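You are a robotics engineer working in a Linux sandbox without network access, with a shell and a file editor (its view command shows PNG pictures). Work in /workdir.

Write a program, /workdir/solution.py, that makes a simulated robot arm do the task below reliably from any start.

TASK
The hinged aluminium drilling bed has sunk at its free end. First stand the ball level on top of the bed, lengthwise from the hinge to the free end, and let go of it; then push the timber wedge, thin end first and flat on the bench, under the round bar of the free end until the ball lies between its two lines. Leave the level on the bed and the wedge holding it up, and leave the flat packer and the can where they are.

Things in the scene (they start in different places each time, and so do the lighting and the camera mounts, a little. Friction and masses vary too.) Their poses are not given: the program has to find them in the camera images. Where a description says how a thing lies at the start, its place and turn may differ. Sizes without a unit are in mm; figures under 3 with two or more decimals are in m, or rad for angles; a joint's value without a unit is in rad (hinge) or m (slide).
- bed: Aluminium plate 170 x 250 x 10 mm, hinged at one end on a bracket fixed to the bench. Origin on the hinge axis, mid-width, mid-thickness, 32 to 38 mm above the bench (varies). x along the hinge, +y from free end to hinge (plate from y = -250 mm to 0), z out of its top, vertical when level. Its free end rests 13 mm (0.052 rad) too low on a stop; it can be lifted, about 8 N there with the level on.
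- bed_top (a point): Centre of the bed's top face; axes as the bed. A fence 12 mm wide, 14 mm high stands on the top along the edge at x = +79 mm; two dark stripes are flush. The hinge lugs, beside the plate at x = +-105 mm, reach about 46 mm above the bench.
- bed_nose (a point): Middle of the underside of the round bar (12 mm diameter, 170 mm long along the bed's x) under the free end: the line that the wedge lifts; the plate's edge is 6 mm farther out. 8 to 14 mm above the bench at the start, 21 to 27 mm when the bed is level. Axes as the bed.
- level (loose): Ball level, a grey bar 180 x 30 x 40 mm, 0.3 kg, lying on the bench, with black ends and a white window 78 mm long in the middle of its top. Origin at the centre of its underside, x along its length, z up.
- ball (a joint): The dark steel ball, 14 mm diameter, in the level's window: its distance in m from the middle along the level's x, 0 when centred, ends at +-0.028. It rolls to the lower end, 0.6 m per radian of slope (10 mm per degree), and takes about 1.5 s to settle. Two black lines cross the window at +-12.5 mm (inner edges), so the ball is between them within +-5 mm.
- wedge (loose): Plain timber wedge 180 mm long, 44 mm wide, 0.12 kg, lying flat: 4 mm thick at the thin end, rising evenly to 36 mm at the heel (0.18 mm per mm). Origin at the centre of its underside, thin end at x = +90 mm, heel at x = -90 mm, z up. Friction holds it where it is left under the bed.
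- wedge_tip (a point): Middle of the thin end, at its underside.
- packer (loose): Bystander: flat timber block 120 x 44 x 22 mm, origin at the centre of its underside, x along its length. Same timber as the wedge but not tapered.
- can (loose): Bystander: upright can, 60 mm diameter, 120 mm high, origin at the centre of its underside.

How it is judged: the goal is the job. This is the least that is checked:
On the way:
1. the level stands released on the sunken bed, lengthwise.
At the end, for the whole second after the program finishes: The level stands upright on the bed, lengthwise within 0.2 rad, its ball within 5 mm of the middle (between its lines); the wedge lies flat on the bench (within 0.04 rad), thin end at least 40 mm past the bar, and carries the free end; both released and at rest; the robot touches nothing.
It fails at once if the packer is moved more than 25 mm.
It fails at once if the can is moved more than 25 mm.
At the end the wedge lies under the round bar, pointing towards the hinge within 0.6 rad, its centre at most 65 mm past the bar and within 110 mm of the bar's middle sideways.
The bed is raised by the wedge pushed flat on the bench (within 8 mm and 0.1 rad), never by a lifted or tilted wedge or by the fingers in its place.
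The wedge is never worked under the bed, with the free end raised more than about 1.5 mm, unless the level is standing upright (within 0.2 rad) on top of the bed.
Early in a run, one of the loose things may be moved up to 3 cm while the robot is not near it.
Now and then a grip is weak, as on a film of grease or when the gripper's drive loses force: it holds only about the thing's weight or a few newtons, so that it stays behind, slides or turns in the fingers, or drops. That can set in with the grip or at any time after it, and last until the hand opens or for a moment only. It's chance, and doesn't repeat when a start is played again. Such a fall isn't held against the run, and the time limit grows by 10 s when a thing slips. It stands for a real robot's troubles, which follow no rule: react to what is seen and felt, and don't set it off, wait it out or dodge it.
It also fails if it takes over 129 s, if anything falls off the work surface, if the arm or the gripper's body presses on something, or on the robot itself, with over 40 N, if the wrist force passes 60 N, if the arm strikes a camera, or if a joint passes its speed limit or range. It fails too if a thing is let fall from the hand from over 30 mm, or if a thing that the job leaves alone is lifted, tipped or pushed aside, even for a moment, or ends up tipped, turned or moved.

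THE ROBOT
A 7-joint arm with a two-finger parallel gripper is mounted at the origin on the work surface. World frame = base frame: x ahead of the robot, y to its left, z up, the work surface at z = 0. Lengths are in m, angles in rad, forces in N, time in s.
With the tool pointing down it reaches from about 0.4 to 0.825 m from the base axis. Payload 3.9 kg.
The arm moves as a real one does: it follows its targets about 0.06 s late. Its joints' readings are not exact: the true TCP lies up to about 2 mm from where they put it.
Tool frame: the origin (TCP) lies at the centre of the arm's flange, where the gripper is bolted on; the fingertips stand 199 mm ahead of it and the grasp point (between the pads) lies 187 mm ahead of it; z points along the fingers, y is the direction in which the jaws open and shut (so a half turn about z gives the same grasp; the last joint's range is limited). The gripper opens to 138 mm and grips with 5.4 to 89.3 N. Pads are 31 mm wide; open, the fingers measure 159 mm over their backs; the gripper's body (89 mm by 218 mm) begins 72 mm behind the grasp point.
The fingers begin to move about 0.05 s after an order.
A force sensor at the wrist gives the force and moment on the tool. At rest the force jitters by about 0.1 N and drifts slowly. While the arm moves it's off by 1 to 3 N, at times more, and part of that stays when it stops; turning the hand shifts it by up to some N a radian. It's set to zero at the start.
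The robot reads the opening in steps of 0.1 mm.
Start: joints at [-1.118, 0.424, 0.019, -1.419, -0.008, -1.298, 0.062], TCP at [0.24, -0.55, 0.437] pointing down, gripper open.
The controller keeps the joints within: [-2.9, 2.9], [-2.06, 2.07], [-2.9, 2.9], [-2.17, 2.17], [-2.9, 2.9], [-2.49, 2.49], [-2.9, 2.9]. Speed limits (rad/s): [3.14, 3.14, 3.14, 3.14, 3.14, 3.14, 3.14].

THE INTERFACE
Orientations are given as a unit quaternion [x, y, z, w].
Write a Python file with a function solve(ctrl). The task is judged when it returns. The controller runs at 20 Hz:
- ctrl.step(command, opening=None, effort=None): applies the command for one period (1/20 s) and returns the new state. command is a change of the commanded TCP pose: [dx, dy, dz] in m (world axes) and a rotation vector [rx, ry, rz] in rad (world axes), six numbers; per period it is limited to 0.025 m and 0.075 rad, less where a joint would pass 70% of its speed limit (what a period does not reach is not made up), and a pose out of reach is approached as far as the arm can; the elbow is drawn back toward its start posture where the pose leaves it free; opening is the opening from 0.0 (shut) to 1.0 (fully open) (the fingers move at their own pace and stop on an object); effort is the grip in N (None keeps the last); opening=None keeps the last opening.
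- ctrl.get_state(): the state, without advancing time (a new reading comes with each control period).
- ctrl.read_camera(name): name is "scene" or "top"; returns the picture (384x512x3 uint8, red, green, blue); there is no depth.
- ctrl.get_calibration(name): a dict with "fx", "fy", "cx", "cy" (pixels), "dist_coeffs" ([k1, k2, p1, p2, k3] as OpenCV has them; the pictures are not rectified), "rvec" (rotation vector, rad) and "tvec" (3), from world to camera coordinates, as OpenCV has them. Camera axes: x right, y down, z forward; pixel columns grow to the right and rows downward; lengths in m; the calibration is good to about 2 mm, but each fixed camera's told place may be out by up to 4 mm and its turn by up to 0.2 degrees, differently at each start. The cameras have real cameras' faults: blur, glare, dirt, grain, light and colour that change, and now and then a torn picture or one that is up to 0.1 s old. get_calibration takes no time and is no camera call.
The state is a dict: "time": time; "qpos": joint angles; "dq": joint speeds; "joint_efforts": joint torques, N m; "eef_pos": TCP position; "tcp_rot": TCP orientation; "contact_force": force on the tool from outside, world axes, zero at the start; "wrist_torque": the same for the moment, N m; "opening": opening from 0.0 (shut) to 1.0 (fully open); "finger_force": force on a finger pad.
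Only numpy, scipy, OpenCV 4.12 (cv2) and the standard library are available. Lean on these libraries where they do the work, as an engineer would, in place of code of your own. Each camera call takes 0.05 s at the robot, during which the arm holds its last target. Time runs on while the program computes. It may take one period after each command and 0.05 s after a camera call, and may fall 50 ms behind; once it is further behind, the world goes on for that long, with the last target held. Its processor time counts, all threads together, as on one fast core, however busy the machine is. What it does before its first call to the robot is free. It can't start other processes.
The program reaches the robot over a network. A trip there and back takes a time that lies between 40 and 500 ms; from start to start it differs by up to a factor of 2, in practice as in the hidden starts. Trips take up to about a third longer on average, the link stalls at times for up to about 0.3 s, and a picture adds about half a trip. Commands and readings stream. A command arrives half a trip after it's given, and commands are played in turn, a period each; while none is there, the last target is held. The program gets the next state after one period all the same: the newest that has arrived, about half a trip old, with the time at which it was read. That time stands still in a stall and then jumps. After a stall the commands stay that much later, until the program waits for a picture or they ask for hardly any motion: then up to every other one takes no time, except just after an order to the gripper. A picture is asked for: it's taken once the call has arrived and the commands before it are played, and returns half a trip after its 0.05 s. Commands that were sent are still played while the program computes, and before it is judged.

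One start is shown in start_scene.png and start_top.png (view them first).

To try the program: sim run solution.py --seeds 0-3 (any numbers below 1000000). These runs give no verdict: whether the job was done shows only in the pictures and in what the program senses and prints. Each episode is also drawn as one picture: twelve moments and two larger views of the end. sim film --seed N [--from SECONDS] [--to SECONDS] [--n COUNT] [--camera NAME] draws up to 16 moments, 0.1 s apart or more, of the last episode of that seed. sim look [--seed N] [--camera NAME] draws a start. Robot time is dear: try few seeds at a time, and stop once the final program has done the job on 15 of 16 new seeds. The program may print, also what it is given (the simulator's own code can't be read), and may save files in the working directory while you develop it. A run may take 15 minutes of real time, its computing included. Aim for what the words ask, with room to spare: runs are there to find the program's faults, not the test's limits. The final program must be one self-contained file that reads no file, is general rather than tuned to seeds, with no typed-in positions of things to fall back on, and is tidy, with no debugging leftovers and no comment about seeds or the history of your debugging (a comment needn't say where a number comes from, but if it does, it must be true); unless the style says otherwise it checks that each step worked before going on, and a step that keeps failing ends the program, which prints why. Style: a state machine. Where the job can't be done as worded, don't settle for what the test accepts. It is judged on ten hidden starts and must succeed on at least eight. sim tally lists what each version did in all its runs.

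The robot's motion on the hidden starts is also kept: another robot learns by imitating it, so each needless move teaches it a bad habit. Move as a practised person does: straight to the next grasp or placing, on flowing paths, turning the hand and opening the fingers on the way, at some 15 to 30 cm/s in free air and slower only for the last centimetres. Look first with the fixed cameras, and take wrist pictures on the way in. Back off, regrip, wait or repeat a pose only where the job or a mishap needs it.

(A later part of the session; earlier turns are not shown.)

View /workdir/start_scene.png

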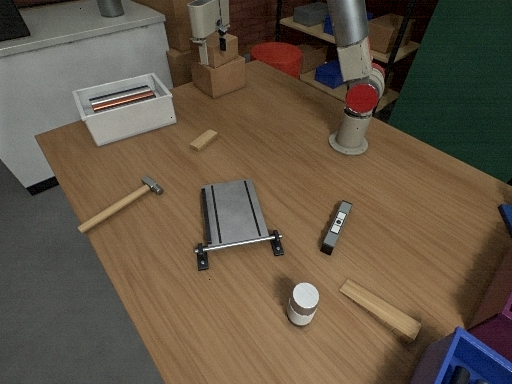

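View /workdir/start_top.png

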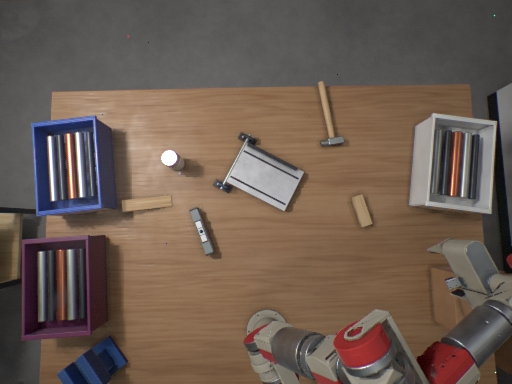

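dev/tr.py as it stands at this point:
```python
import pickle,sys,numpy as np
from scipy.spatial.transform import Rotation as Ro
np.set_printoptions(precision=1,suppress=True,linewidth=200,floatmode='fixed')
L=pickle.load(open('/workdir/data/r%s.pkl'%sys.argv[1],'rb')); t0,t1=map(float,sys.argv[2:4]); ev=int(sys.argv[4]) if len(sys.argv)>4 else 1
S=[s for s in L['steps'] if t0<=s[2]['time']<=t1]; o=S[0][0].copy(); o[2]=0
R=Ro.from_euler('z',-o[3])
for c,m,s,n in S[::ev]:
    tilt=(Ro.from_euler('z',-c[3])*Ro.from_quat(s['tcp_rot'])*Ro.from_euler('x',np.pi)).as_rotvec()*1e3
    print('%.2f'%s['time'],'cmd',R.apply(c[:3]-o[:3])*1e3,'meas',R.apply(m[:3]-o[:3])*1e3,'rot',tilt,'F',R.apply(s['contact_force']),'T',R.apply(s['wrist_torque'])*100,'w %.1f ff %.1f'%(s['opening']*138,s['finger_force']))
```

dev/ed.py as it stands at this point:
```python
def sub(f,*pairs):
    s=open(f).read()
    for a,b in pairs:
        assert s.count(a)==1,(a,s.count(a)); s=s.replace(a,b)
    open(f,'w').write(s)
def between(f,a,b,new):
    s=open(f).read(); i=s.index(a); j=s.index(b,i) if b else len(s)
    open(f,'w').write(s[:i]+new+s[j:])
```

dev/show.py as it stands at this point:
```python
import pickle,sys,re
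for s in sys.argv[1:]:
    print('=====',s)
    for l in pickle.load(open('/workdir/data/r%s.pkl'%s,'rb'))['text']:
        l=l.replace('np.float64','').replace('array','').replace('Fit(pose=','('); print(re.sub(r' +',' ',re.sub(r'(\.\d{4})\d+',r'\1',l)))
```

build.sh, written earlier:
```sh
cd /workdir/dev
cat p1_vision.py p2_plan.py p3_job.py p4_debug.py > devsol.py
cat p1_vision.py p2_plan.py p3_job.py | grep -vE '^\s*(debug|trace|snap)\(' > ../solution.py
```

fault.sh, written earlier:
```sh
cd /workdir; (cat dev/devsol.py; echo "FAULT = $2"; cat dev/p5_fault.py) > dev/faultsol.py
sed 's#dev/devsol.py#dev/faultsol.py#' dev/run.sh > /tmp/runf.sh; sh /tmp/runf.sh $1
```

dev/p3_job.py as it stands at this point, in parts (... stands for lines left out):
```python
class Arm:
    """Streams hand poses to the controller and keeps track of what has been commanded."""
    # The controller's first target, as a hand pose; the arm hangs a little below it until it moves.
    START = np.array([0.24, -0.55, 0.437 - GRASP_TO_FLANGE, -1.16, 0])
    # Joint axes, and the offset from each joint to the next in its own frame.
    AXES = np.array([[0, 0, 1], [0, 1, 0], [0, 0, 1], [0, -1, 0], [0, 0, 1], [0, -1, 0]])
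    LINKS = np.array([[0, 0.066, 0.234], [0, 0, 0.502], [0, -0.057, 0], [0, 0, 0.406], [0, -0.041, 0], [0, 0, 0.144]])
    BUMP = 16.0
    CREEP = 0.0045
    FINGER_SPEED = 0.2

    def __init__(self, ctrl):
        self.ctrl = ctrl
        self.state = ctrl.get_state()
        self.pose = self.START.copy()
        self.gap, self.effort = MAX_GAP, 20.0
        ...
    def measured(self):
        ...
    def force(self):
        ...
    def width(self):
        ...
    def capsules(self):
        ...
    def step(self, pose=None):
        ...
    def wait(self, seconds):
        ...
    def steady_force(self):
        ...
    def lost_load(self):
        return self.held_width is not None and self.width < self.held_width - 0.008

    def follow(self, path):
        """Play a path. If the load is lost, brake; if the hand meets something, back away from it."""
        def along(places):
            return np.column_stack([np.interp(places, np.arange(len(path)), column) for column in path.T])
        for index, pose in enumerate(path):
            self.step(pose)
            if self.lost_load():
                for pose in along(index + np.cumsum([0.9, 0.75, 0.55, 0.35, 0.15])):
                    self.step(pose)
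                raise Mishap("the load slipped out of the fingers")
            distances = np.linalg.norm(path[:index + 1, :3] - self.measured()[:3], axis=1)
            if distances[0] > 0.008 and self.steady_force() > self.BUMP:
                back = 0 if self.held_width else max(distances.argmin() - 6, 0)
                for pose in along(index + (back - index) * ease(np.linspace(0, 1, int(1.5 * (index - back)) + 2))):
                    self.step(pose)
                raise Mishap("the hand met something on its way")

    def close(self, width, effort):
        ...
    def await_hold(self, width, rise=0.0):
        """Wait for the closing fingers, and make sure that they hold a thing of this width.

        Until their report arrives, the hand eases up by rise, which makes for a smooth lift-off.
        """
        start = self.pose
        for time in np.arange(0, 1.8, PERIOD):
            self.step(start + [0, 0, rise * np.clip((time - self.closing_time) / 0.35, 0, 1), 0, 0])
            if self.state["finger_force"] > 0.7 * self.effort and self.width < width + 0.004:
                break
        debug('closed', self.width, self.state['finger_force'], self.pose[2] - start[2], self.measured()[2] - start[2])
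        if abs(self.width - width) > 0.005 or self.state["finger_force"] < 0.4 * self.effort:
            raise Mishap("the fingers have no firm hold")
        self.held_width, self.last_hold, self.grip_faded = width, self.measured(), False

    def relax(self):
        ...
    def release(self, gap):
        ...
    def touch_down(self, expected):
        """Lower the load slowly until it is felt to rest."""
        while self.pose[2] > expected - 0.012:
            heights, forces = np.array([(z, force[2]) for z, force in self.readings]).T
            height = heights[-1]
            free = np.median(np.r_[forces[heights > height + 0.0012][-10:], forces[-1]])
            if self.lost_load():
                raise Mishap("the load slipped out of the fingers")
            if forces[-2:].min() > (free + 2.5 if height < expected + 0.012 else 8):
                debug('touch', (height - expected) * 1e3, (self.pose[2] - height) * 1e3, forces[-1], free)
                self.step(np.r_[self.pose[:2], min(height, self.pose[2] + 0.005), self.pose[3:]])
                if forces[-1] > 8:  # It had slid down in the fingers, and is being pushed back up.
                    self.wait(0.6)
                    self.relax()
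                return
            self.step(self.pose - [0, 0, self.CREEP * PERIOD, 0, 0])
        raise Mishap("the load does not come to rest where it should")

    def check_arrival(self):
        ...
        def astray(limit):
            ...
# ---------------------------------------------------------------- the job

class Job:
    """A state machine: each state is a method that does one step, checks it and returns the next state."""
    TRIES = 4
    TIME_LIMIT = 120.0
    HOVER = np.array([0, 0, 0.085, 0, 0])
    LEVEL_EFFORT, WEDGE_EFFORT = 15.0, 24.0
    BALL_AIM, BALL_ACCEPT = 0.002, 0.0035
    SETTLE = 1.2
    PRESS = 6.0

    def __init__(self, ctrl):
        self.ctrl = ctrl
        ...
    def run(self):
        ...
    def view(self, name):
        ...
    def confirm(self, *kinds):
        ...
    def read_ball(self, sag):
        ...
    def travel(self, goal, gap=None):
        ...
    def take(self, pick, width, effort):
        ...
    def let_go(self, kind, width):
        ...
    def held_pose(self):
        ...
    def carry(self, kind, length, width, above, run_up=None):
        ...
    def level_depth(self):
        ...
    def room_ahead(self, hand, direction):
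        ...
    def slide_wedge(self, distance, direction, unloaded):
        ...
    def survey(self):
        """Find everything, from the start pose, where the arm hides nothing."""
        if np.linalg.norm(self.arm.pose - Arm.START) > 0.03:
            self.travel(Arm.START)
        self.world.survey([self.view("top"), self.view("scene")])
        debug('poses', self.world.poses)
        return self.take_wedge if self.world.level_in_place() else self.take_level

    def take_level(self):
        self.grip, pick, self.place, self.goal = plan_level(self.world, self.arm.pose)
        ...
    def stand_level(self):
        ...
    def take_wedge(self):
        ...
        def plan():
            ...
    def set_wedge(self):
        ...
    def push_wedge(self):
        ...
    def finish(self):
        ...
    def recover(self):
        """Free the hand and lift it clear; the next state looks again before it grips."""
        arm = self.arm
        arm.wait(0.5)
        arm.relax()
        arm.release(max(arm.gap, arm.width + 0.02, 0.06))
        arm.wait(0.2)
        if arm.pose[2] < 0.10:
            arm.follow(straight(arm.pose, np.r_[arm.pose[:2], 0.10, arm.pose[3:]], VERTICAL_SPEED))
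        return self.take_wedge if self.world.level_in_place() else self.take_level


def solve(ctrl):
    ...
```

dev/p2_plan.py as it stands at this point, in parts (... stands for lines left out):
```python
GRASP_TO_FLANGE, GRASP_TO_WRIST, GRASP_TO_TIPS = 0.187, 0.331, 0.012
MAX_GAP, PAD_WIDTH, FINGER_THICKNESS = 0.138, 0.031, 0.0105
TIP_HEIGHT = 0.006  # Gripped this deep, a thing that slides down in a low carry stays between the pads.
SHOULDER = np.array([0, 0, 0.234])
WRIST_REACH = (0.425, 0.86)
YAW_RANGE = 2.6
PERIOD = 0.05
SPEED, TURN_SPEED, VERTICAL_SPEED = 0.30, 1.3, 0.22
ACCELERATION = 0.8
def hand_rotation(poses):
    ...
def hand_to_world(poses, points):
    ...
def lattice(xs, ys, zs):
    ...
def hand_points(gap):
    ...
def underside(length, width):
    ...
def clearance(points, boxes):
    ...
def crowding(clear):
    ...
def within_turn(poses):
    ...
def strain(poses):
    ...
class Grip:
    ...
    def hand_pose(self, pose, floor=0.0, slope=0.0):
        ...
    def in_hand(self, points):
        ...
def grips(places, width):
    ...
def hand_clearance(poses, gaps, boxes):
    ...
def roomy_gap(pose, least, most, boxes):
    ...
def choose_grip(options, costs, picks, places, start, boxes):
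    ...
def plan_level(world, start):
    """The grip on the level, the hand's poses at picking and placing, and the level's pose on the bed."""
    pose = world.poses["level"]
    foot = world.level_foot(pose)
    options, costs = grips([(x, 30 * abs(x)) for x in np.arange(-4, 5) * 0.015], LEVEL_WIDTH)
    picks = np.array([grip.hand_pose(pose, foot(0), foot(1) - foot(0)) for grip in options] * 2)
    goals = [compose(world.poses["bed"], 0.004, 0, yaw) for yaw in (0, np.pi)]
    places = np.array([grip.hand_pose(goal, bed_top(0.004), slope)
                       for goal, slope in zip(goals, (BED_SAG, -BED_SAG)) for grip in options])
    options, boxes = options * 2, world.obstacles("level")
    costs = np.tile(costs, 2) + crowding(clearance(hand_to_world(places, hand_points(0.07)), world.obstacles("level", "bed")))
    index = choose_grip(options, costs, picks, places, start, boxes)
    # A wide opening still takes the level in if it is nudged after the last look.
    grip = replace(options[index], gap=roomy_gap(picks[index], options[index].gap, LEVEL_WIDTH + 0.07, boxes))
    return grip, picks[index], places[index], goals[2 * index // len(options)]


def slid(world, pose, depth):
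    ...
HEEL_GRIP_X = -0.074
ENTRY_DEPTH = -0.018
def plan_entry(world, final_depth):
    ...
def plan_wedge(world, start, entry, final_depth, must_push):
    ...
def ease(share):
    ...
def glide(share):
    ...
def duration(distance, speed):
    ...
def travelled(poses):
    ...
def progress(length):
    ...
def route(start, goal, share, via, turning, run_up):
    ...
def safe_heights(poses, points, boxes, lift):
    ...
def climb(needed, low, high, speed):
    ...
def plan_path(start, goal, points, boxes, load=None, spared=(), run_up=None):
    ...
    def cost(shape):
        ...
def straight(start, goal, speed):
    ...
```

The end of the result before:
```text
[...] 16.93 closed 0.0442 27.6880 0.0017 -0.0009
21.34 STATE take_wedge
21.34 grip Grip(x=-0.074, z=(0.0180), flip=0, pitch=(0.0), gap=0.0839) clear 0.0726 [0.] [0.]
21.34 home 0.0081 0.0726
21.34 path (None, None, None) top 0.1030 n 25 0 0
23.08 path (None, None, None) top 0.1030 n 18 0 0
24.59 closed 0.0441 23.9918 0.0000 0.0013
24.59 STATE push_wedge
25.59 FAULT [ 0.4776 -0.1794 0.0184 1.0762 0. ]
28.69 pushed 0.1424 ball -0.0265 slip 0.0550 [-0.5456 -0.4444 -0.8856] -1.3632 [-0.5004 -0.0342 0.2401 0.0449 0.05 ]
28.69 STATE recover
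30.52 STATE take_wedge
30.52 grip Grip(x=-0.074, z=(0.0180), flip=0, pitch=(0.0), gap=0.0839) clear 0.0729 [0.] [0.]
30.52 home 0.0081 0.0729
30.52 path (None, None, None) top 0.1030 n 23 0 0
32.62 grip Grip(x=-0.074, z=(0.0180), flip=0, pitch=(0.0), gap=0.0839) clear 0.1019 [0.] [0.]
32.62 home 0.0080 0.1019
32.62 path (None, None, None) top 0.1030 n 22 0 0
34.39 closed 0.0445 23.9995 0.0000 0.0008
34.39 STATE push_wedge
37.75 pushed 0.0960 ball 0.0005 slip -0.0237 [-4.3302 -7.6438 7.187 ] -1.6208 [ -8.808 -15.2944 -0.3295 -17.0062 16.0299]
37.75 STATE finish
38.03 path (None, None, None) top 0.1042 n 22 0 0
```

```bash
cd /workdir; sim film --seed 12 --from 8.3 --to 9.4 --n 12; cd dev; python3 tr.py 12 8.0 10.3 | cut -c1-170
```

```text
picture: /workdir/pics/part_4_12.png
8.04 cmd [ 0.0  0.0 80.7] meas [-37.2 -59.2  60.9] rot [ -5.5   1.4 142.6] F [-2.1 -1.6 -4.6] T [-6.2 20.2  1.4] w 30.1 ff 14.9
8.07 cmd [ 8.0 10.7 80.7] meas [-35.7 -56.0  65.8] rot [ -5.0   2.5 162.7] F [-1.6 -1.6 -4.0] T [-5.7 14.9  0.2] w 30.1 ff 14.9
8.12 cmd [16.3 21.4 80.7] meas [-32.9 -51.3  70.8] rot [ -4.9   3.3 178.8] F [-0.8 -1.7 -3.8] T [-5.1  4.4  1.0] w 30.1 ff 14.9
8.19 cmd [24.9 31.9 80.7] meas [-26.2 -41.1  76.9] rot [ -6.1   5.3 179.8] F [-1.6 -0.9 -5.7] T [-10.2   8.2   0.4] w 30.1 ff 14.9
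8.24 cmd [33.8 42.2 80.7] meas [-20.4 -32.6  80.7] rot [ -5.0   8.2 185.4] F [-1.8 -0.1 -5.0] T [-6.0  9.0  1.4] w 30.1 ff 14.9
8.29 cmd [42.8 52.1 80.7] meas [-14.1 -22.3  83.1] rot [ -2.7  12.0 187.8] F [ 0.2 -0.1 -3.8] T [-1.4  6.5  0.3] w 30.0 ff 15.0
8.34 cmd [51.7 61.4 80.7] meas [ -7.5 -10.9  83.3] rot [  0.1  17.0 186.8] F [-0.5 -0.0 -5.5] T [3.8 3.7 0.0] w 30.0 ff 15.0
8.39 cmd [60.1 69.9 80.7] meas [-0.0  0.3 83.5] rot [  1.4  21.3 183.1] F [-0.2  0.7 -5.0] T [ 3.2  1.7 -0.1] w 30.0 ff 15.0
8.44 cmd [67.9 77.5 80.7] meas [ 8.2 11.2 83.7] rot [  1.4  24.6 176.5] F [-0.9 -0.0 -4.6] T [ 1.8 -0.8 -0.2] w 30.0 ff 15.0
8.49 cmd [74.9 84.0 80.7] meas [17.0 21.9 83.6] rot [  1.1  27.5 167.0] F [-1.0  0.5 -5.3] T [ 1.0 -4.7  0.2] w 30.0 ff 15.0
8.54 cmd [81.0 89.5 80.7] meas [25.9 32.5 83.6] rot [  0.9  30.6 155.0] F [-0.1 -0.1 -5.5] T [ 4.3 -5.6 -0.1] w 30.0 ff 15.0
8.58 cmd [86.1 94.0 80.7] meas [33.5 41.0 83.6] rot [  0.8  33.1 145.2] F [ 0.7 -0.0 -5.6] T [ 3.7 -6.8  0.9] w 30.0 ff 15.0
8.62 cmd [90.1 97.4 80.7] meas [39.6 47.7 84.0] rot [  0.4  34.8 137.5] F [ 0.1 -0.6 -2.1] T [ 1.2 -5.1 -0.5] w 30.0 ff 15.0
8.67 cmd [ 93.0 100.0  80.7] meas [48.8 57.6 84.7] rot [  1.2  38.0 118.8] F [ 0.6 -0.5 -1.0] T [ 2.9 -5.0 -1.1] w 30.0 ff 15.0
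8.72 cmd [ 95.0 101.6  80.3] meas [59.4 67.0 84.6] rot [-1.1 40.2 94.3] F [-0.7 -0.7 -2.5] T [-11.6  -2.8   1.6] w 30.0 ff 15.0
8.78 cmd [ 96.2 102.6  78.5] meas [69.5 76.2 84.3] rot [-0.8 43.0 72.3] F [-0.6 -0.4 -1.7] T [-7.9  5.7  0.2] w 30.0 ff 15.0
8.84 cmd [ 96.8 103.1  75.1] meas [79.0 84.9 84.8] rot [ 0.8 46.4 58.7] F [-1.3 -1.9  5.5] T [-35.2  32.5  12.4] w 25.5 ff 5.8
8.89 cmd [ 96.9 103.2  70.5] meas [86.4 92.8 85.3] rot [ 5.5 50.6 29.5] F [0.8 2.4 3.8] T [-28.1  16.0   0.3] w 14.1 ff 2.5
8.93 cmd [ 96.9 103.2  66.0] meas [91.9 96.2 85.1] rot [ 4.2 49.7 17.5] F [ 2.0 -0.3  5.8] T [-19.2  -5.6  -0.1] w 6.0 ff 3.4
8.99 cmd [ 96.9 103.2  62.6] meas [95.8 99.7 84.9] rot [ 3.4 51.1  7.1] F [-0.7 -1.9  8.5] T [-50.0  18.1   2.7] w 1.7 ff 4.8
9.03 cmd [ 96.9 103.2  60.5] meas [ 96.8 101.0  84.9] rot [ 3.0 52.1  3.4] F [-0.7 -1.9  9.1] T [-56.6  18.0   1.5] w 0.9 ff 5.1
9.09 cmd [ 96.9 103.2  59.4] meas [ 97.7 102.8  84.8] rot [ 2.7 53.2  0.1] F [-0.5 -3.6 15.2] T [-88.6  18.7   5.5] w 0.5 ff 8.2
9.14 cmd [ 96.9 103.2  58.9] meas [ 97.7 103.0  84.7] rot [ 2.0 52.3  1.6] F [ 0.7 -7.0 27.2] T [-151.1   -2.4    7.9] w 0.5 ff 14.3
9.17 cmd [ 96.9 103.2  58.9] meas [ 97.7 103.0  84.6] rot [ 1.8 51.4  2.5] F [ 2.0 -8.7 35.1] T [-184.8  -21.4   10.7] w 0.5 ff 18.3
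9.23 cmd [ 96.9 103.2  58.9] meas [ 97.7 103.0  84.4] rot [ 2.8 48.4  3.6] F [  3.6 -17.0  58.3] T [-346.6  -36.4   15.4] w 0.5 ff 29.9
```

View /workdir/pics/part_4_12.png

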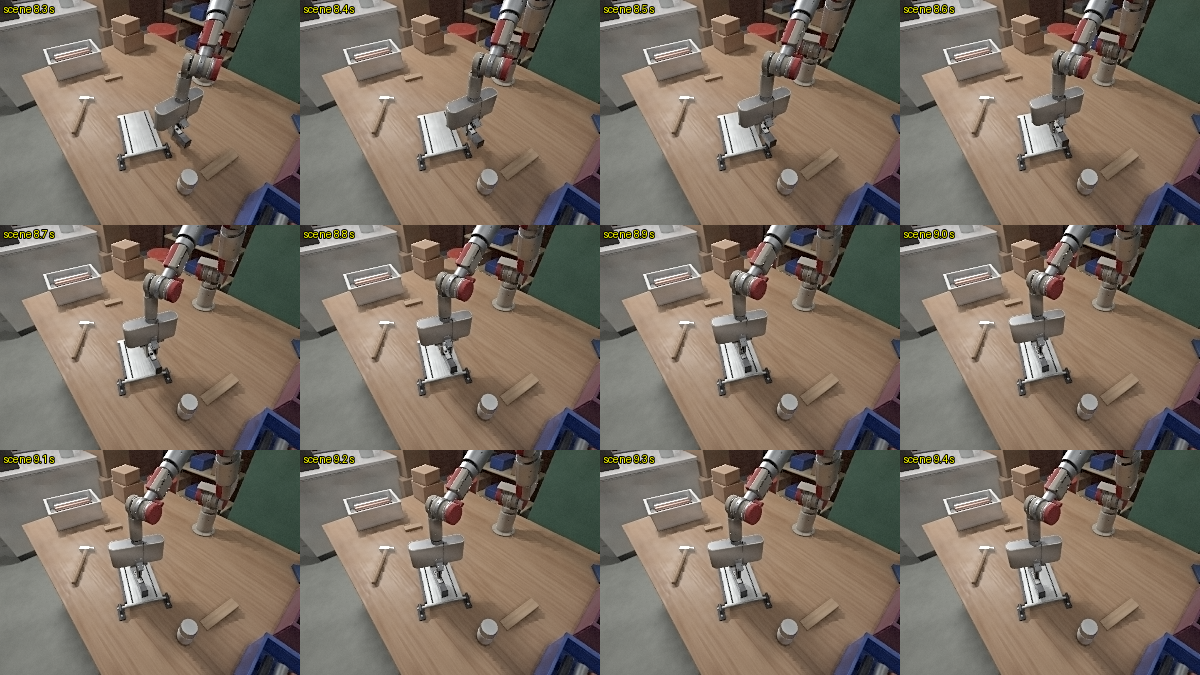

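```bash
cd /workdir/dev && python3 - <<'P'
from ed import *
sub('p3_job.py',("self.width < self.held_width - 0.008\n","""self.width < self.held_width - 0.003

    def flinch(self, braking):
        \"\"\"The load is gone: come to a stop along these poses, and rise so as not to press on it.\"\"\"
        height = self.pose[2]
        for pose, share in zip(braking, BRAKING):
            self.step(np.r_[pose[:2], max(pose[2], height + 0.011 * share), pose[3:]])
        raise Mishap("the load slipped out of the fingers")
"""),
("""                for pose in along(index + np.cumsum([0.9, 0.75, 0.55, 0.35, 0.15])):
                    self.step(pose)
                raise Mishap("the load slipped out of the fingers")
""","""                self.flinch(along(index + self.BRAKING))
"""),
("zip(braking, BRAKING)","zip(braking, self.BRAKING)"),
("    CREEP = 0.0045\n","    BRAKING = np.cumsum([0.9, 0.75, 0.55, 0.35, 0.15])\n    CREEP = 0.0045\n"),
("If the load is lost, brake; if","If the load is lost, stop; if"),
("""            if self.lost_load():
                raise Mishap("the load slipped out of the fingers")
            if forces""","""            if self.lost_load():
                self.flinch(itertools.repeat(self.pose))
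            if forces"""),
("if abs(self.width - width) > 0.005 or","if not -0.003 < self.width - width < 0.005 or"))
P
sh build.sh; sh fault.sh 12 "('stand_level',20,4,0.003)"; python3 show.py 12 | grep -vE 'sync|ball scene';  python3 tr.py 12 8.4 9.6 | cut -c1-170
```

```text
seed 12: ran (20.01 s, 0.68 s of it while the program computed)
  peaks (forces smoothed over 0.04 s; joint_speed as a share of its limit): {'wrist_N': 26.07, 'joint_speed': 0.54}
  printed:
    stand_level: the load slipped out of the fingers; trying again.
    take_wedge: the level does not stand lengthwise on the bed; trying again.
    take_level: there is no room for the hand; trying again.
    take_level: there is no room for the hand; trying again.
    take_level: there is no room for the hand; trying again.
    Giving up: take_level keeps failing: there is no room for the hand.
seed 12 drawn, picture: /workdir/pics/film_57_12.png
1 run

===== 12
0.00 STATE survey
0.75 poses {'bed': ([0.6187, 0.0784, 1.1229]), 'level': ([0.4584, 0.2341, 1.563 ]), 'can': ([0.6405, 0.394 , 1.0996]), 'hammer': ([ 0.7036, -0.3083, 0.78 ]), 'wedge': ([0.4547, 0.4274, 6.1417]), 'packer': ([ 0.4711, -0.4022, 2.8858])}
0.75 STATE take_level
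0.75 grip Grip(x=(0.0), z=(0.0180), flip=3.1415, pitch=(0.0), gap=0.07) clear 0.0380 [0.] [0.]
0.75 path (0.4, None, None) top 0.2500 n 70 0 0
5.17 track level 1 (([0.4565, 0.2401, 1.563 ]), score=0.4181, visible=0.5976) (([0.4785, 0.2428, 1.558 ]), score=0.6839, visible=0.6558) [0.4584 0.2341 1.563 ]
5.65 track level 2 (([0.4788, 0.2432, 1.558 ]), score=0.7057, visible=0.9523) (([0.4785, 0.2428, 1.558 ]), score=0.7054, visible=0.9523) [0.4785 0.2428 1.558 ]
5.65 track wedge 2 (([0.4543, 0.4268, 6.1378]), score=0.5924, visible=0.9999) (([0.4542, 0.427 , 6.1367]), score=0.5927, visible=0.9999) [0.4547 0.4274 6.1417]
5.65 track can 2 (([0.6403, 0.3929, 1.0996]), score=0.7193, visible=1.9999) (([0.6405, 0.393 , 1.0996]), score=0.7193, visible=1.9999) [0.6405 0.394 1.0996]
5.65 track packer 2 (([ 0.4711, -0.4022, 2.8897]), score=0.6329, visible=2.0000) (([ 0.4711, -0.4022, 2.8897]), score=0.6329, visible=2.0000) [ 0.4711 -0.4022 2.8858]
5.65 grip Grip(x=(0.0), z=(0.0180), flip=3.1415, pitch=(0.0), gap=0.07) clear 0.0296 [0.] [0.]
5.65 path (None, None, None) top 0.1030 n 19 0 0
6.78 STATE stand_level
6.78 path (None, None, None) top 0.0807 n 38 3 4
7.42 closed 0.0301 14.9094 0.0016 0.0007
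8.42 FAULT [ 0.5705 0.1536 0.0807 -1.8486 0.0317]
9.26 STATE recover
10.27 STATE take_wedge
10.27 entry [-0.119 0. 0. ] 0.1033
10.27 grip Grip(x=-0.074, z=(0.0180), flip=0, pitch=(0.0), gap=0.0839) clear 0.0400 [0.] [0.]
10.27 home 0.0250 0.1033
10.27 path (None, None, None) top 0.1177 n 61 4 0
13.82 track level 1 (([ 0.6034, 0.1178, -5.0997]), score=0.5208, visible=0.9999) (([ 0.6238, 0.0832, -5.0341]), score=0.6650, visible=0.9999) [ 0.598 0.1124 -5.0841]
14.32 track level 2 (([ 0.6237, 0.0829, -5.0341]), score=0.6529, visible=1.9999) (([ 0.6236, 0.0828, -5.0391]), score=0.6525, visible=1.9999) [ 0.6238 0.0832 -5.0341]
14.32 track wedge 2 (([0.4544, 0.4275, 6.1417]), score=0.6790, visible=1.7243) (([0.4544, 0.4272, 6.1428]), score=0.6787, visible=1.7243) [0.4543 0.4268 6.1378]
14.32 track can 2 (([0.6403, 0.3929, 1.0996]), score=0.7262, visible=1.9999) (([0.6403, 0.3929, 1.0996]), score=0.7262, visible=1.9999) [0.6403 0.3929 1.0996]
14.32 track packer 2 (([ 0.4708, -0.4021, 2.8858]), score=0.6434, visible=2.0000) (([ 0.4711, -0.4022, 2.8858]), score=0.6433, visible=2.0000) [ 0.4711 -0.4022 2.8897]
14.32 STATE recover
15.42 STATE take_level
15.42 grip Grip(x=(0.06), z=(0.0201), flip=0, pitch=(0.15), gap=0.07) clear -0.0004 [0.] [0.]
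15.42 STATE recover
16.42 STATE take_level
16.42 grip Grip(x=(0.06), z=(0.0201), flip=0, pitch=(0.15), gap=0.07) clear -0.0004 [0.] [0.]
16.42 STATE recover
17.42 STATE take_level
17.42 grip Grip(x=(0.06), z=(0.0201), flip=0, pitch=(0.15), gap=0.07) clear -0.0004 [0.] [0.]
17.42 STATE recover
18.42 STATE take_level
18.42 grip Grip(x=(0.06), z=(0.0201), flip=0, pitch=(0.15), gap=0.07) clear -0.0004 [0.] [0.]
8.42 cmd [ 0.0  0.0 80.7] meas [-45.2 -79.9  80.7] rot [ -5.2   8.0 184.2] F [-1.0 -1.1 -3.9] T [-6.5  9.1 -0.2] w 30.1 ff 14.9
8.47 cmd [ 7.9 10.8 80.7] meas [-40.2 -69.0  83.1] rot [ -2.6  11.9 186.8] F [-1.2 -1.0 -3.4] T [-2.6  4.0  1.5] w 30.0 ff 15.0
8.52 cmd [15.6 21.0 80.7] meas [-35.0 -56.9  83.3] rot [  0.3  17.1 185.9] F [ 0.1 -0.6 -5.7] T [1.6 4.4 0.4] w 30.0 ff 15.0
8.57 cmd [23.1 30.4 80.7] meas [-28.9 -45.0  83.5] rot [  1.7  21.6 182.3] F [-0.2 -0.3 -5.4] T [1.4 2.9 0.6] w 30.0 ff 15.0
8.61 cmd [30.0 38.8 80.7] meas [-23.1 -35.2  83.7] rot [  1.7  24.3 180.4] F [ 0.0 -0.7 -5.6] T [ 1.2  0.3 -0.0] w 30.0 ff 15.0
8.64 cmd [36.3 46.0 80.7] meas [-18.2 -27.5  83.7] rot [  1.5  26.3 180.3] F [-0.8 -0.3 -5.1] T [ 1.0 -2.5  1.5] w 30.0 ff 15.0
8.70 cmd [41.7 52.2 80.7] meas [ -9.2 -14.0  83.6] rot [  1.2  29.8 163.5] F [-0.1  0.0 -4.8] T [ 2.4 -4.9  0.6] w 30.0 ff 15.0
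8.75 cmd [46.3 57.1 80.7] meas [-1.3 -2.8 83.7] rot [  1.0  32.8 149.0] F [-1.6  0.4 -5.3] T [ 2.3 -5.5 -0.1] w 30.0 ff 15.0
8.81 cmd [49.9 61.0 80.7] meas [ 8.1 10.0 84.3] rot [  0.8  35.9 128.1] F [-0.5  0.0 -0.5] T [ 3.0 -4.0  0.1] w 30.0 ff 15.0
8.87 cmd [52.6 63.8 80.7] meas [17.6 21.9 84.8] rot [  0.1  39.2 104.2] F [-0.3  0.8  0.6] T [-18.2  20.6  -6.2] w 30.0 ff 15.0
8.92 cmd [54.4 65.7 80.3] meas [25.8 30.4 84.4] rot [-1.2 40.5 88.7] F [ 1.3 -1.0 -1.5] T [-14.6 -13.2   1.7] w 30.0 ff 15.0
8.96 cmd [55.4 66.8 78.5] meas [32.1 37.8 84.3] rot [-0.7 43.0 74.5] F [ 1.1 -0.2 -1.9] T [-8.5  2.9  0.4] w 30.0 ff 15.0
9.02 cmd [55.9 67.3 75.1] meas [40.6 47.5 84.8] rot [ 0.8 46.4 58.9] F [-0.6 -1.7  5.9] T [-42.5  23.2  22.2] w 25.5 ff 5.9
9.05 cmd [56.0 67.5 85.0] meas [44.8 53.4 85.5] rot [ 4.1 49.4 41.0] F [-1.2  1.4  2.2] T [ 4.2 -2.4 -1.2] w 18.1 ff 0.1
9.12 cmd [56.0 67.5 93.2] meas [52.9 60.8 85.1] rot [ 4.6 49.5 17.2] F [2.1 0.7 3.5] T [ -6.5 -19.4   0.7] w 5.1 ff 2.1
9.17 cmd [56.0 67.5 99.3] meas [55.5 63.9 84.9] rot [ 3.3 51.1  5.5] F [-0.2 -1.6  8.3] T [-56.7  14.0   0.7] w 1.7 ff 4.8
9.19 cmd [ 56.0  67.5 103.1] meas [56.2 65.0 84.9] rot [ 3.1 51.8  3.4] F [ 0.1 -2.0  8.5] T [-50.7   7.5   2.8] w 1.1 ff 4.9
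9.26 cmd [ 56.0  67.5 104.8] meas [57.0 67.0 84.8] rot [ 2.7 53.1 -0.9] F [-0.2 -3.4 13.4] T [-83.3  10.3   5.2] w 0.5 ff 7.4
9.30 cmd [ 56.0  67.5 104.8] meas [57.1 67.4 84.7] rot [ 2.1 52.8  0.1] F [ 0.6 -5.9 22.5] T [-134.8   -2.7    7.9] w 0.5 ff 11.9
9.37 cmd [ 56.0  67.5 104.8] meas [57.0 67.5 84.7] rot [ 1.6 50.6  1.0] F [ 3.0 -5.2 18.4] T [-102.3  -55.7    4.1] w 0.5 ff 10.0
9.42 cmd [ 56.0  67.5 104.8] meas [56.5 67.2 85.3] rot [-1.1 51.3 -1.3] F [-2.4 -0.8 -4.1] T [-4.0 17.6  0.3] w 0.4 ff 0.0
9.46 cmd [ 56.0  67.5 104.8] meas [57.5 66.5 88.7] rot [-3.8 48.7 -3.2] F [ 0.7  0.6 -3.0] T [  6.6 -13.9   0.6] w 0.4 ff 0.0
9.52 cmd [ 56.0  67.5 104.8] meas [58.6 65.6 96.1] rot [-7.3 46.8 -4.8] F [ 1.3  0.0 -0.4] T [ -0.3 -19.4   1.8] w 0.4 ff 0.0
9.56 cmd [ 56.0  67.5 104.8] meas [58.3 66.6 99.9] rot [-5.1 49.0 -5.7] F [-0.7  0.9  0.1] T [ 4.2 -1.4 -1.0] w 0.4 ff 0.0
9.60 cmd [ 56.0  67.5 104.8] meas [ 58.2  67.6 102.0] rot [-2.5 50.1 -5.7] F [-0.5  0.5 -0.1] T [ 4.4 -4.3  0.9] w 0.4 ff 0.0
```

```bash
cd /workdir/dev && python3 - <<'P'
from ed import *
sub('p2_plan.py',("""    options, boxes = options * 2, world.obstacles("level")
""","""    options = options * 2
    boxes = [box for box in world.obstacles("level") if box.sideways(pose[:2]) > 0]  # Not what it stands on.
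"""))
sub('p3_job.py',("15.0, 24.0","15.0, 19.0"))
between('p3_job.py','''        """Free the hand and lift it clear;''','''        return self.take_wedge if self.world.level_in_place() else self.take_level


def solve''','''        """Free the hand, lift it clear and see where the loose things have got to."""
        arm = self.arm
        arm.wait(0.5)
        arm.relax()
        if arm.gap == 0:
            arm.release(max(arm.width + 0.02, 0.06))
            arm.wait(0.2)
        if arm.pose[2] < 0.10:
            arm.follow(straight(arm.pose, np.r_[arm.pose[:2], 0.10, arm.pose[3:]], VERTICAL_SPEED))
        with suppress(NotSeen):  # The next state looks again before it grips.
            self.confirm("level", "wedge")
''')
P
sh build.sh; sh fault.sh 12 "('stand_level',20,4,0.003)"; sh fault.sh 17 "('stand_level',0,14,0.001)"; sh fault.sh 18 "('set_wedge',0,14,0.001)"; python3 show.py 12 17 18 | grep -vE 'sync|ball scene|track (can|packer)|entry|home'
```

```text
seed 12: ran (23.98 s, 1.63 s of it while the program computed)
  peaks (forces smoothed over 0.04 s; joint_speed as a share of its limit): {'wrist_N': 14.71, 'joint_speed': 0.54}
  printed:
    stand_level: the load slipped out of the fingers; trying again.
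    stand_level: the load slipped out of the fingers; trying again.
    take_level: there is no room for the hand; trying again.
    take_level: there is no room for the hand; trying again.
    take_level: there is no room for the hand; trying again.
    Giving up: take_level keeps failing: there is no room for the hand.
seed 12 drawn, picture: /workdir/pics/film_58_12.png
1 run

seed 17: ran (50.89 s, 1.77 s of it while the program computed)
  peaks (forces smoothed over 0.04 s; joint_speed as a share of its limit): {'wrist_N': 13.85, 'joint_speed': 0.34}
  printed:
    stand_level: the load slipped out of the fingers; trying again.
    take_level: the level is not where it was; trying again.
    Done: the ball is -0.0 mm from the middle.
seed 17 drawn, picture: /workdir/pics/film_59_17.png
1 run

seed 18: ran (39.52 s, 1.29 s of it while the program computed)
  peaks (forces smoothed over 0.04 s; joint_speed as a share of its limit): {'wrist_N': 14.78, 'joint_speed': 0.44}
  printed:
    set_wedge: the load slipped out of the fingers; trying again.
    Done: the ball is -2.2 mm from the middle.
seed 18 drawn, picture: /workdir/pics/film_60_18.png
1 run

===== 12
0.00 STATE survey
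0.75 poses {'bed': ([0.6187, 0.0784, 1.1229]), 'level': ([0.4584, 0.2341, 1.563 ]), 'can': ([0.6405, 0.394 , 1.0996]), 'hammer': ([ 0.7036, -0.3083, 0.78 ]), 'wedge': ([0.4547, 0.4274, 6.1417]), 'packer': ([ 0.4711, -0.4022, 2.8858])}
0.75 STATE take_level
0.75 grip Grip(x=(0.0), z=(0.0180), flip=3.1415, pitch=(0.0), gap=0.07) clear 0.0380 [0.] [0.]
0.75 path (0.4, None, None) top 0.2500 n 70 0 0
5.22 track level 1 (([0.4561, 0.2401, 1.5669]), score=0.4160, visible=0.5976) (([0.4785, 0.2428, 1.558 ]), score=0.6840, visible=0.6558) [0.4584 0.2341 1.563 ]
5.73 track level 2 (([0.4788, 0.2432, 1.558 ]), score=0.7055, visible=0.9523) (([0.4785, 0.2428, 1.558 ]), score=0.7051, visible=0.9523) [0.4785 0.2428 1.558 ]
5.73 track wedge 2 (([0.454 , 0.4272, 6.1378]), score=0.5927, visible=0.9999) (([0.4542, 0.427 , 6.1367]), score=0.5930, visible=0.9999) [0.4547 0.4274 6.1417]
5.73 grip Grip(x=(0.0), z=(0.0180), flip=3.1415, pitch=(0.0), gap=0.07) clear 0.0296 [0.] [0.]
5.73 path (None, None, None) top 0.1030 n 19 0 0
6.83 STATE stand_level
6.83 path (None, None, None) top 0.0807 n 38 3 4
7.46 closed 0.0301 14.9030 0.0016 0.0007
8.46 STATE recover
9.93 track level 1 (([ 0.4753, 0.2406, -4.7142]), score=0.7017, visible=0.8960) (([ 0.4753, 0.2407, -4.7108]), score=0.7017, visible=0.8960) [ 0.4753 0.2402 -4.7258]
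9.93 track wedge 1 (([0.4547, 0.4271, 6.1378]), score=0.5978, visible=0.9999) (([0.4545, 0.4271, 6.1378]), score=0.5977, visible=0.9999) [0.454 0.4272 6.1378]
9.93 STATE take_level
9.93 grip Grip(x=(0.0), z=(0.0180), flip=3.1415, pitch=(0.0), gap=0.07) clear 0.0315 [0.] [0.]
9.93 path (None, None, None) top 0.1104 n 26 0 0
11.83 track level 1 (([ 0.4753, 0.2412, -4.7181]), score=0.6901, visible=0.5621) (([ 0.4753, 0.2411, -4.7108]), score=0.6902, visible=0.5621) [ 0.4753 0.2402 -4.7258]
11.83 track wedge 1 (([0.4546, 0.4268, 6.1378]), score=0.6053, visible=0.9999) (([0.4544, 0.4267, 6.1428]), score=0.6057, visible=0.9999) [0.454 0.4272 6.1378]
11.83 path (None, None, None) top 0.1030 n 18 0 0
12.83 STATE stand_level
12.83 path (None, None, None) top 0.0806 n 38 3 4
13.43 closed 0.0300 15.0115 0.0016 0.0002
13.43 FAULT [ 0.4753 0.2402 0.0196 -1.5842 0. ]
15.07 STATE recover
16.57 track level 1 (([ 0.5551, 0.1551, -5.0441]), score=0.4518, visible=1.0000) (([ 0.573 , 0.1424, -5.1625]), score=0.6215, visible=0.9068) [ 0.553 0.1623 -4.9625]
17.08 track level 2 (([ 0.558 , 0.1657, -5.0091]), score=0.4612, visible=1.1446) (([ 0.5734, 0.1432, -5.1725]), score=0.6301, visible=0.9702) [ 0.553 0.1623 -4.9625]
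17.08 STATE take_level
17.08 grip Grip(x=(0.06), z=(0.0246), flip=3.1415, pitch=(0.6), gap=0.054) clear -0.0156 [0.] [0.]
17.08 STATE recover
18.41 track level 1 (([ 0.5551, 0.1551, -5.0441]), score=0.4615, visible=0.9773) (([ 0.573 , 0.1424, -5.1725]), score=0.6239, visible=0.9068) [ 0.553 0.1623 -4.9625]
18.91 track level 2 (([ 0.5546, 0.1546, -5.0441]), score=0.4865, visible=1.0813) (([ 0.5734, 0.1432, -5.1725]), score=0.6331, visible=0.9702) [ 0.553 0.1623 -4.9625]
18.91 STATE take_level
18.91 grip Grip(x=(0.06), z=(0.0246), flip=3.1415, pitch=(0.6), gap=0.054) clear -0.0156 [0.] [0.]
18.91 STATE recover
20.09 track level 1 (([ 0.5551, 0.1551, -5.0441]), score=0.4625, visible=0.9773) (([ 0.5734, 0.1422, -5.1575]), score=0.6263, visible=0.9068) [ 0.553 0.1623 -4.9625]
20.62 track level 2 (([ 0.5546, 0.1546, -5.0441]), score=0.4877, visible=1.0813) (([ 0.5734, 0.1432, -5.1725]), score=0.6368, visible=0.9702) [ 0.553 0.1623 -4.9625]
20.62 STATE take_level
20.62 grip Grip(x=(0.06), z=(0.0246), flip=3.1415, pitch=(0.6), gap=0.054) clear -0.0156 [0.] [0.]
20.62 STATE recover
21.86 track level 1 (([ 0.5555, 0.155 , -5.0441]), score=0.4643, visible=1.0000) (([ 0.573 , 0.1424, -5.1725]), score=0.6243, visible=0.9068) [ 0.553 0.1623 -4.9625]
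22.43 track level 2 (([ 0.5546, 0.1546, -5.0441]), score=0.4881, visible=1.0813) (([ 0.5734, 0.1432, -5.1725]), score=0.6345, visible=0.9702) [ 0.553 0.1623 -4.9625]
22.43 STATE take_level
22.43 grip Grip(x=(0.06), z=(0.0246), flip=3.1415, pitch=(0.6), gap=0.054) clear -0.0156 [0.] [0.]
===== 17
0.00 STATE survey
1.02 poses {'bed': ([ 0.6468, -0.0337, 1.21 ]), 'level': ([0.3841, 0.2703, 0.7893]), 'can': ([0.5644, 0.3935, 1.0996]), 'hammer': ([ 0.6503, -0.2935, 0.196 ]), 'wedge': ([0.3943, 0.4345, 0.6983]), 'packer': ([ 0.4174, -0.3728, -0.0039])}
1.02 STATE take_level
1.02 grip Grip(x=(0.0), z=(0.0180), flip=0, pitch=(0.0), gap=0.07) clear 0.0519 [0.] [0.]
1.02 path (0.4, None, None) top 0.2500 n 80 0 0
6.23 track level 1 (([0.3843, 0.2696, 0.8126]), score=0.6766, visible=0.9560) (([0.3838, 0.2693, 0.8143]), score=0.6773, visible=0.9560) [0.3841 0.2703 0.7893]
6.23 track wedge 1 (([0.3982, 0.4407, 0.6867]), score=0.6433, visible=0.9999) (([0.4089, 0.4496, 0.6933]), score=0.7697, visible=0.9999) [0.3943 0.4345 0.6983]
6.23 grip Grip(x=(0.0), z=(0.0180), flip=0, pitch=(0.0), gap=0.07) clear 0.0570 [0.] [0.]
6.23 path (None, None, None) top 0.1030 n 18 0 0
7.30 STATE stand_level
7.30 path (None, None, None) top 0.0817 n 50 3 3
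8.00 closed 0.0301 14.9365 0.0023 0.0002
8.00 FAULT [0.3841 0.2703 0.0203 0.7893 0. ]
9.45 STATE recover
11.00 track level 1 (([0.4361, 0.2472, 0.8161]), score=0.3123, visible=0.9999) (([0.4147, 0.2674, 0.8055]), score=0.4920, visible=1.0000) [0.4336 0.245 0.8705]
11.57 track level 2 (([0.4345, 0.2482, 0.8549]), score=0.3265, visible=1.4041) (([0.3988, 0.2515, 0.8055]), score=0.5285, visible=1.5601) [0.4336 0.245 0.8705]
11.57 STATE take_level
11.57 grip Grip(x=(0.0), z=(0.0180), flip=0, pitch=(0.0), gap=0.07) clear 0.0655 [0.] [0.]
11.57 path (None, None, None) top 0.1114 n 29 0 0
13.69 track level 1 (([0.4346, 0.2477, 0.8588]), score=0.3619, visible=0.9245) (([0.3971, 0.2578, 1.1305]), score=0.4779, visible=0.8736) [0.4336 0.245 0.8705]
14.32 track level 2 (([0.4377, 0.2498, 0.8238]), score=0.3657, visible=1.0843) (([0.3853, 0.2381, 0.8005]), score=0.5279, visible=1.2659) [0.4336 0.245 0.8705]
14.32 STATE survey
14.32 path (0.4, None, None) top 0.2500 n 79 0 0
19.56 poses {'bed': ([ 0.6468, -0.0337, 1.21 ]), 'level': ([0.3772, 0.2728, 0.78 ]), 'can': ([0.5644, 0.3935, 1.0996]), 'hammer': ([ 0.6503, -0.2935, 0.196 ]), 'wedge': ([0.4099, 0.4504, 0.6944]), 'packer': ([ 0.4174, -0.3728, -0.0039])}
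19.56 STATE take_level
19.56 grip Grip(x=(0.0), z=(0.0180), flip=0, pitch=(0.0), gap=0.07) clear 0.0584 [0.] [0.]
19.56 path (0.4, None, None) top 0.2500 n 80 0 0
24.58 track level 1 (([0.3765, 0.2721, 0.8189]), score=0.6794, visible=0.8878) (([0.3766, 0.2722, 0.82 ]), score=0.6793, visible=0.8878) [0.3772 0.2728 0.78 ]
24.58 track wedge 1 (([0.4089, 0.4495, 0.6944]), score=0.7709, visible=0.9999) (([0.4089, 0.4495, 0.6944]), score=0.7709, visible=0.9999) [0.4099 0.4504 0.6944]
24.58 path (None, None, None) top 0.1030 n 18 0 0
25.63 STATE stand_level
25.63 path (None, None, None) top 0.0817 n 51 3 4
26.32 closed 0.0300 14.9894 0.0023 0.0004
30.32 touch 0.9175 -3.3285 -1.1249 -4.5250
30.53 STATE take_wedge
30.53 grip Grip(x=-0.074, z=(0.0180), flip=0, pitch=(0.0), gap=0.0839) clear 0.0997 [0.] [0.]
30.53 path (None, None, None) top 0.1177 n 68 15 0
34.67 track level 1 (([ 0.645 , -0.0291, 1.21 ]), score=0.6365, visible=1.0000) (([ 0.6448, -0.0291, 1.21 ]), score=0.6361, visible=1.0000) [ 0.6483 -0.0299 1.21 ]
34.67 track wedge 1 (([0.4089, 0.4495, 0.6944]), score=0.6494, visible=0.9999) (([0.4089, 0.4495, 0.6944]), score=0.6494, visible=0.9999) [0.4099 0.4504 0.6944]
34.67 path (None, None, None) top 0.1030 n 18 0 0
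35.72 STATE set_wedge
35.72 path (0.4, None, ((-0.0247), (-0.0654))) top 0.0750 n 76 3 5
36.30 closed 0.0445 18.9927 0.0029 0.0001
40.46 STATE push_wedge
44.56 pushed 0.1307 ball -0.0091 slip -0.0044 [-2.0708 -7.5428 7.0047] -2.9009 [ -6.0886 -19.6125 -1.4441 -11.8775 21.4043]
47.12 pushed 0.0194 ball -0.0001 slip -0.0060 [-2.3693 -6.9267 6.2591] -2.9009 [ -6.0172 -19.0663 -2.1435 -10.8813 20.9148]
47.12 STATE finish
47.48 path (None, None, None) top 0.1051 n 22 0 0
===== 18
0.00 STATE survey
0.96 poses {'bed': ([ 0.5215, -0.0427, 1.0957]), 'level': ([0.4008, 0.258 , 2.6727]), 'can': ([0.624 , 0.3608, 0.7854]), 'hammer': ([ 0.6863, -0.2916, 0.4985]), 'wedge': ([ 0.4625, -0.3625, 5.99 ]), 'packer': ([0.4732, 0.4009, 0.2387])}
0.96 STATE take_level
0.96 grip Grip(x=(0.0), z=(0.0180), flip=3.1415, pitch=(0.0), gap=0.07) clear 0.0610 [0.] [0.]
0.96 path (0.4, None, None) top 0.2500 n 72 0 0
5.97 track level 1 (([0.401 , 0.2576, 2.6844]), score=0.6944, visible=0.6519) (([0.401 , 0.2574, 2.6827]), score=0.6944, visible=0.6519) [0.4008 0.258 2.6727]
5.97 track wedge 1 (([ 0.4688, -0.3657, 6.0172]), score=0.6281, visible=0.9999) (([ 0.4776, -0.3666, 6. ]), score=0.7139, visible=0.9999) [ 0.4625 -0.3625 5.99 ]
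5.97 grip Grip(x=(0.0), z=(0.0180), flip=3.1415, pitch=(0.0), gap=0.07) clear 0.0610 [0.] [0.]
5.97 path (None, None, None) top 0.1030 n 18 0 0
7.06 STATE stand_level
7.06 path (None, None, None) top 0.0823 n 55 3 4
7.77 closed 0.0301 14.9818 0.0023 0.0001
12.28 touch -0.8705 -2.6304 1.8657 -3.8517
12.47 STATE take_wedge
12.47 grip Grip(x=-0.074, z=(0.0180), flip=0, pitch=(0.0), gap=0.0839) clear 0.0952 [0.] [0.]
12.47 path (None, None, None) top 0.1164 n 60 14 0
16.07 track level 1 (([ 0.5265, -0.0329, 4.2334]), score=0.6162, visible=1.0000) (([ 0.5266, -0.0328, 4.2373]), score=0.6160, visible=1.0000) [ 0.5233 -0.0391 4.2373]
16.07 track wedge 1 (([ 0.4775, -0.3669, 6.0117]), score=0.7173, visible=0.9999) (([ 0.4774, -0.367 , 6.01 ]), score=0.7173, visible=0.9999) [ 0.4776 -0.3666 6. ]
16.07 path (None, None, None) top 0.1030 n 18 0 0
17.09 STATE set_wedge
17.09 path (None, None, None) top 0.0750 n 44 3 4
17.63 closed 0.0444 18.9987 0.0023 -0.0005
17.63 FAULT [ 0.4065 -0.3459 0.0203 -0.2832 0. ]
19.03 STATE recover
20.60 track level 1 (([ 0.5228, -0.0415, 4.2373]), score=0.6481, visible=1.0000) (([ 0.527 , -0.033 , 4.2473]), score=0.6510, visible=1.0000) [ 0.5233 -0.0391 4.2373]
20.60 track wedge 1 (([ 0.4792, -0.3433, 0.0227]), score=0.4639, visible=0.9999) (([ 0.4755, -0.3606, -0.2707]), score=0.6401, visible=0.9999) [ 0.4782 -0.3429 -0.0357]
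21.22 track wedge 2 (([ 0.4754, -0.3593, -0.2707]), score=0.6343, visible=1.7507) (([ 0.4754, -0.3592, -0.2707]), score=0.6344, visible=1.7503) [ 0.4755 -0.3606 -0.2707]
21.22 STATE take_wedge
21.22 grip Grip(x=-0.074, z=(0.0180), flip=0, pitch=(0.0), gap=0.0839) clear 0.0910 [0.] [0.]
21.22 path (None, None, None) top 0.1047 n 31 0 0
23.46 track level 1 (([ 0.5265, -0.0329, 4.2373]), score=0.6123, visible=1.0000) (([ 0.5268, -0.0324, 4.2373]), score=0.6124, visible=1.0000) [ 0.5233 -0.0391 4.2373]
23.46 track wedge 1 (([ 0.4751, -0.3605, -0.2745]), score=0.7176, visible=0.9999) (([ 0.475 , -0.361 , -0.2757]), score=0.7176, visible=0.9999) [ 0.4754 -0.3593 -0.2707]
23.46 path (None, None, None) top 0.1030 n 18 0 0
24.53 STATE set_wedge
24.53 path (None, None, None) top 0.0750 n 44 3 4
25.08 closed 0.0449 19.5443 0.0023 -0.0002
27.63 STATE push_wedge
31.51 pushed 0.1206 ball 0.0013 slip -0.0129 [-1.1243 -3.8805 -7.1723] -2.7739 [-1.577 0.3042 -0.1629 7.2884 0.6682]
33.55 pushed -0.0028 ball 0.0037 slip -0.0133 [2.184 3.0649 6.866 ] -2.7739 [ 1.7122 0.471 1.5137 -0.0376 -0.9753]
35.82 pushed -0.0080 ball -0.0015 slip -0.0128 [3.0077 2.4034 6.0445] -2.7739 [-1.2354 -0.7119 -0.263 -2.7939 -0.3507]
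35.82 STATE finish
36.12 path (None, None, None) top 0.1030 n 22 0 0
```

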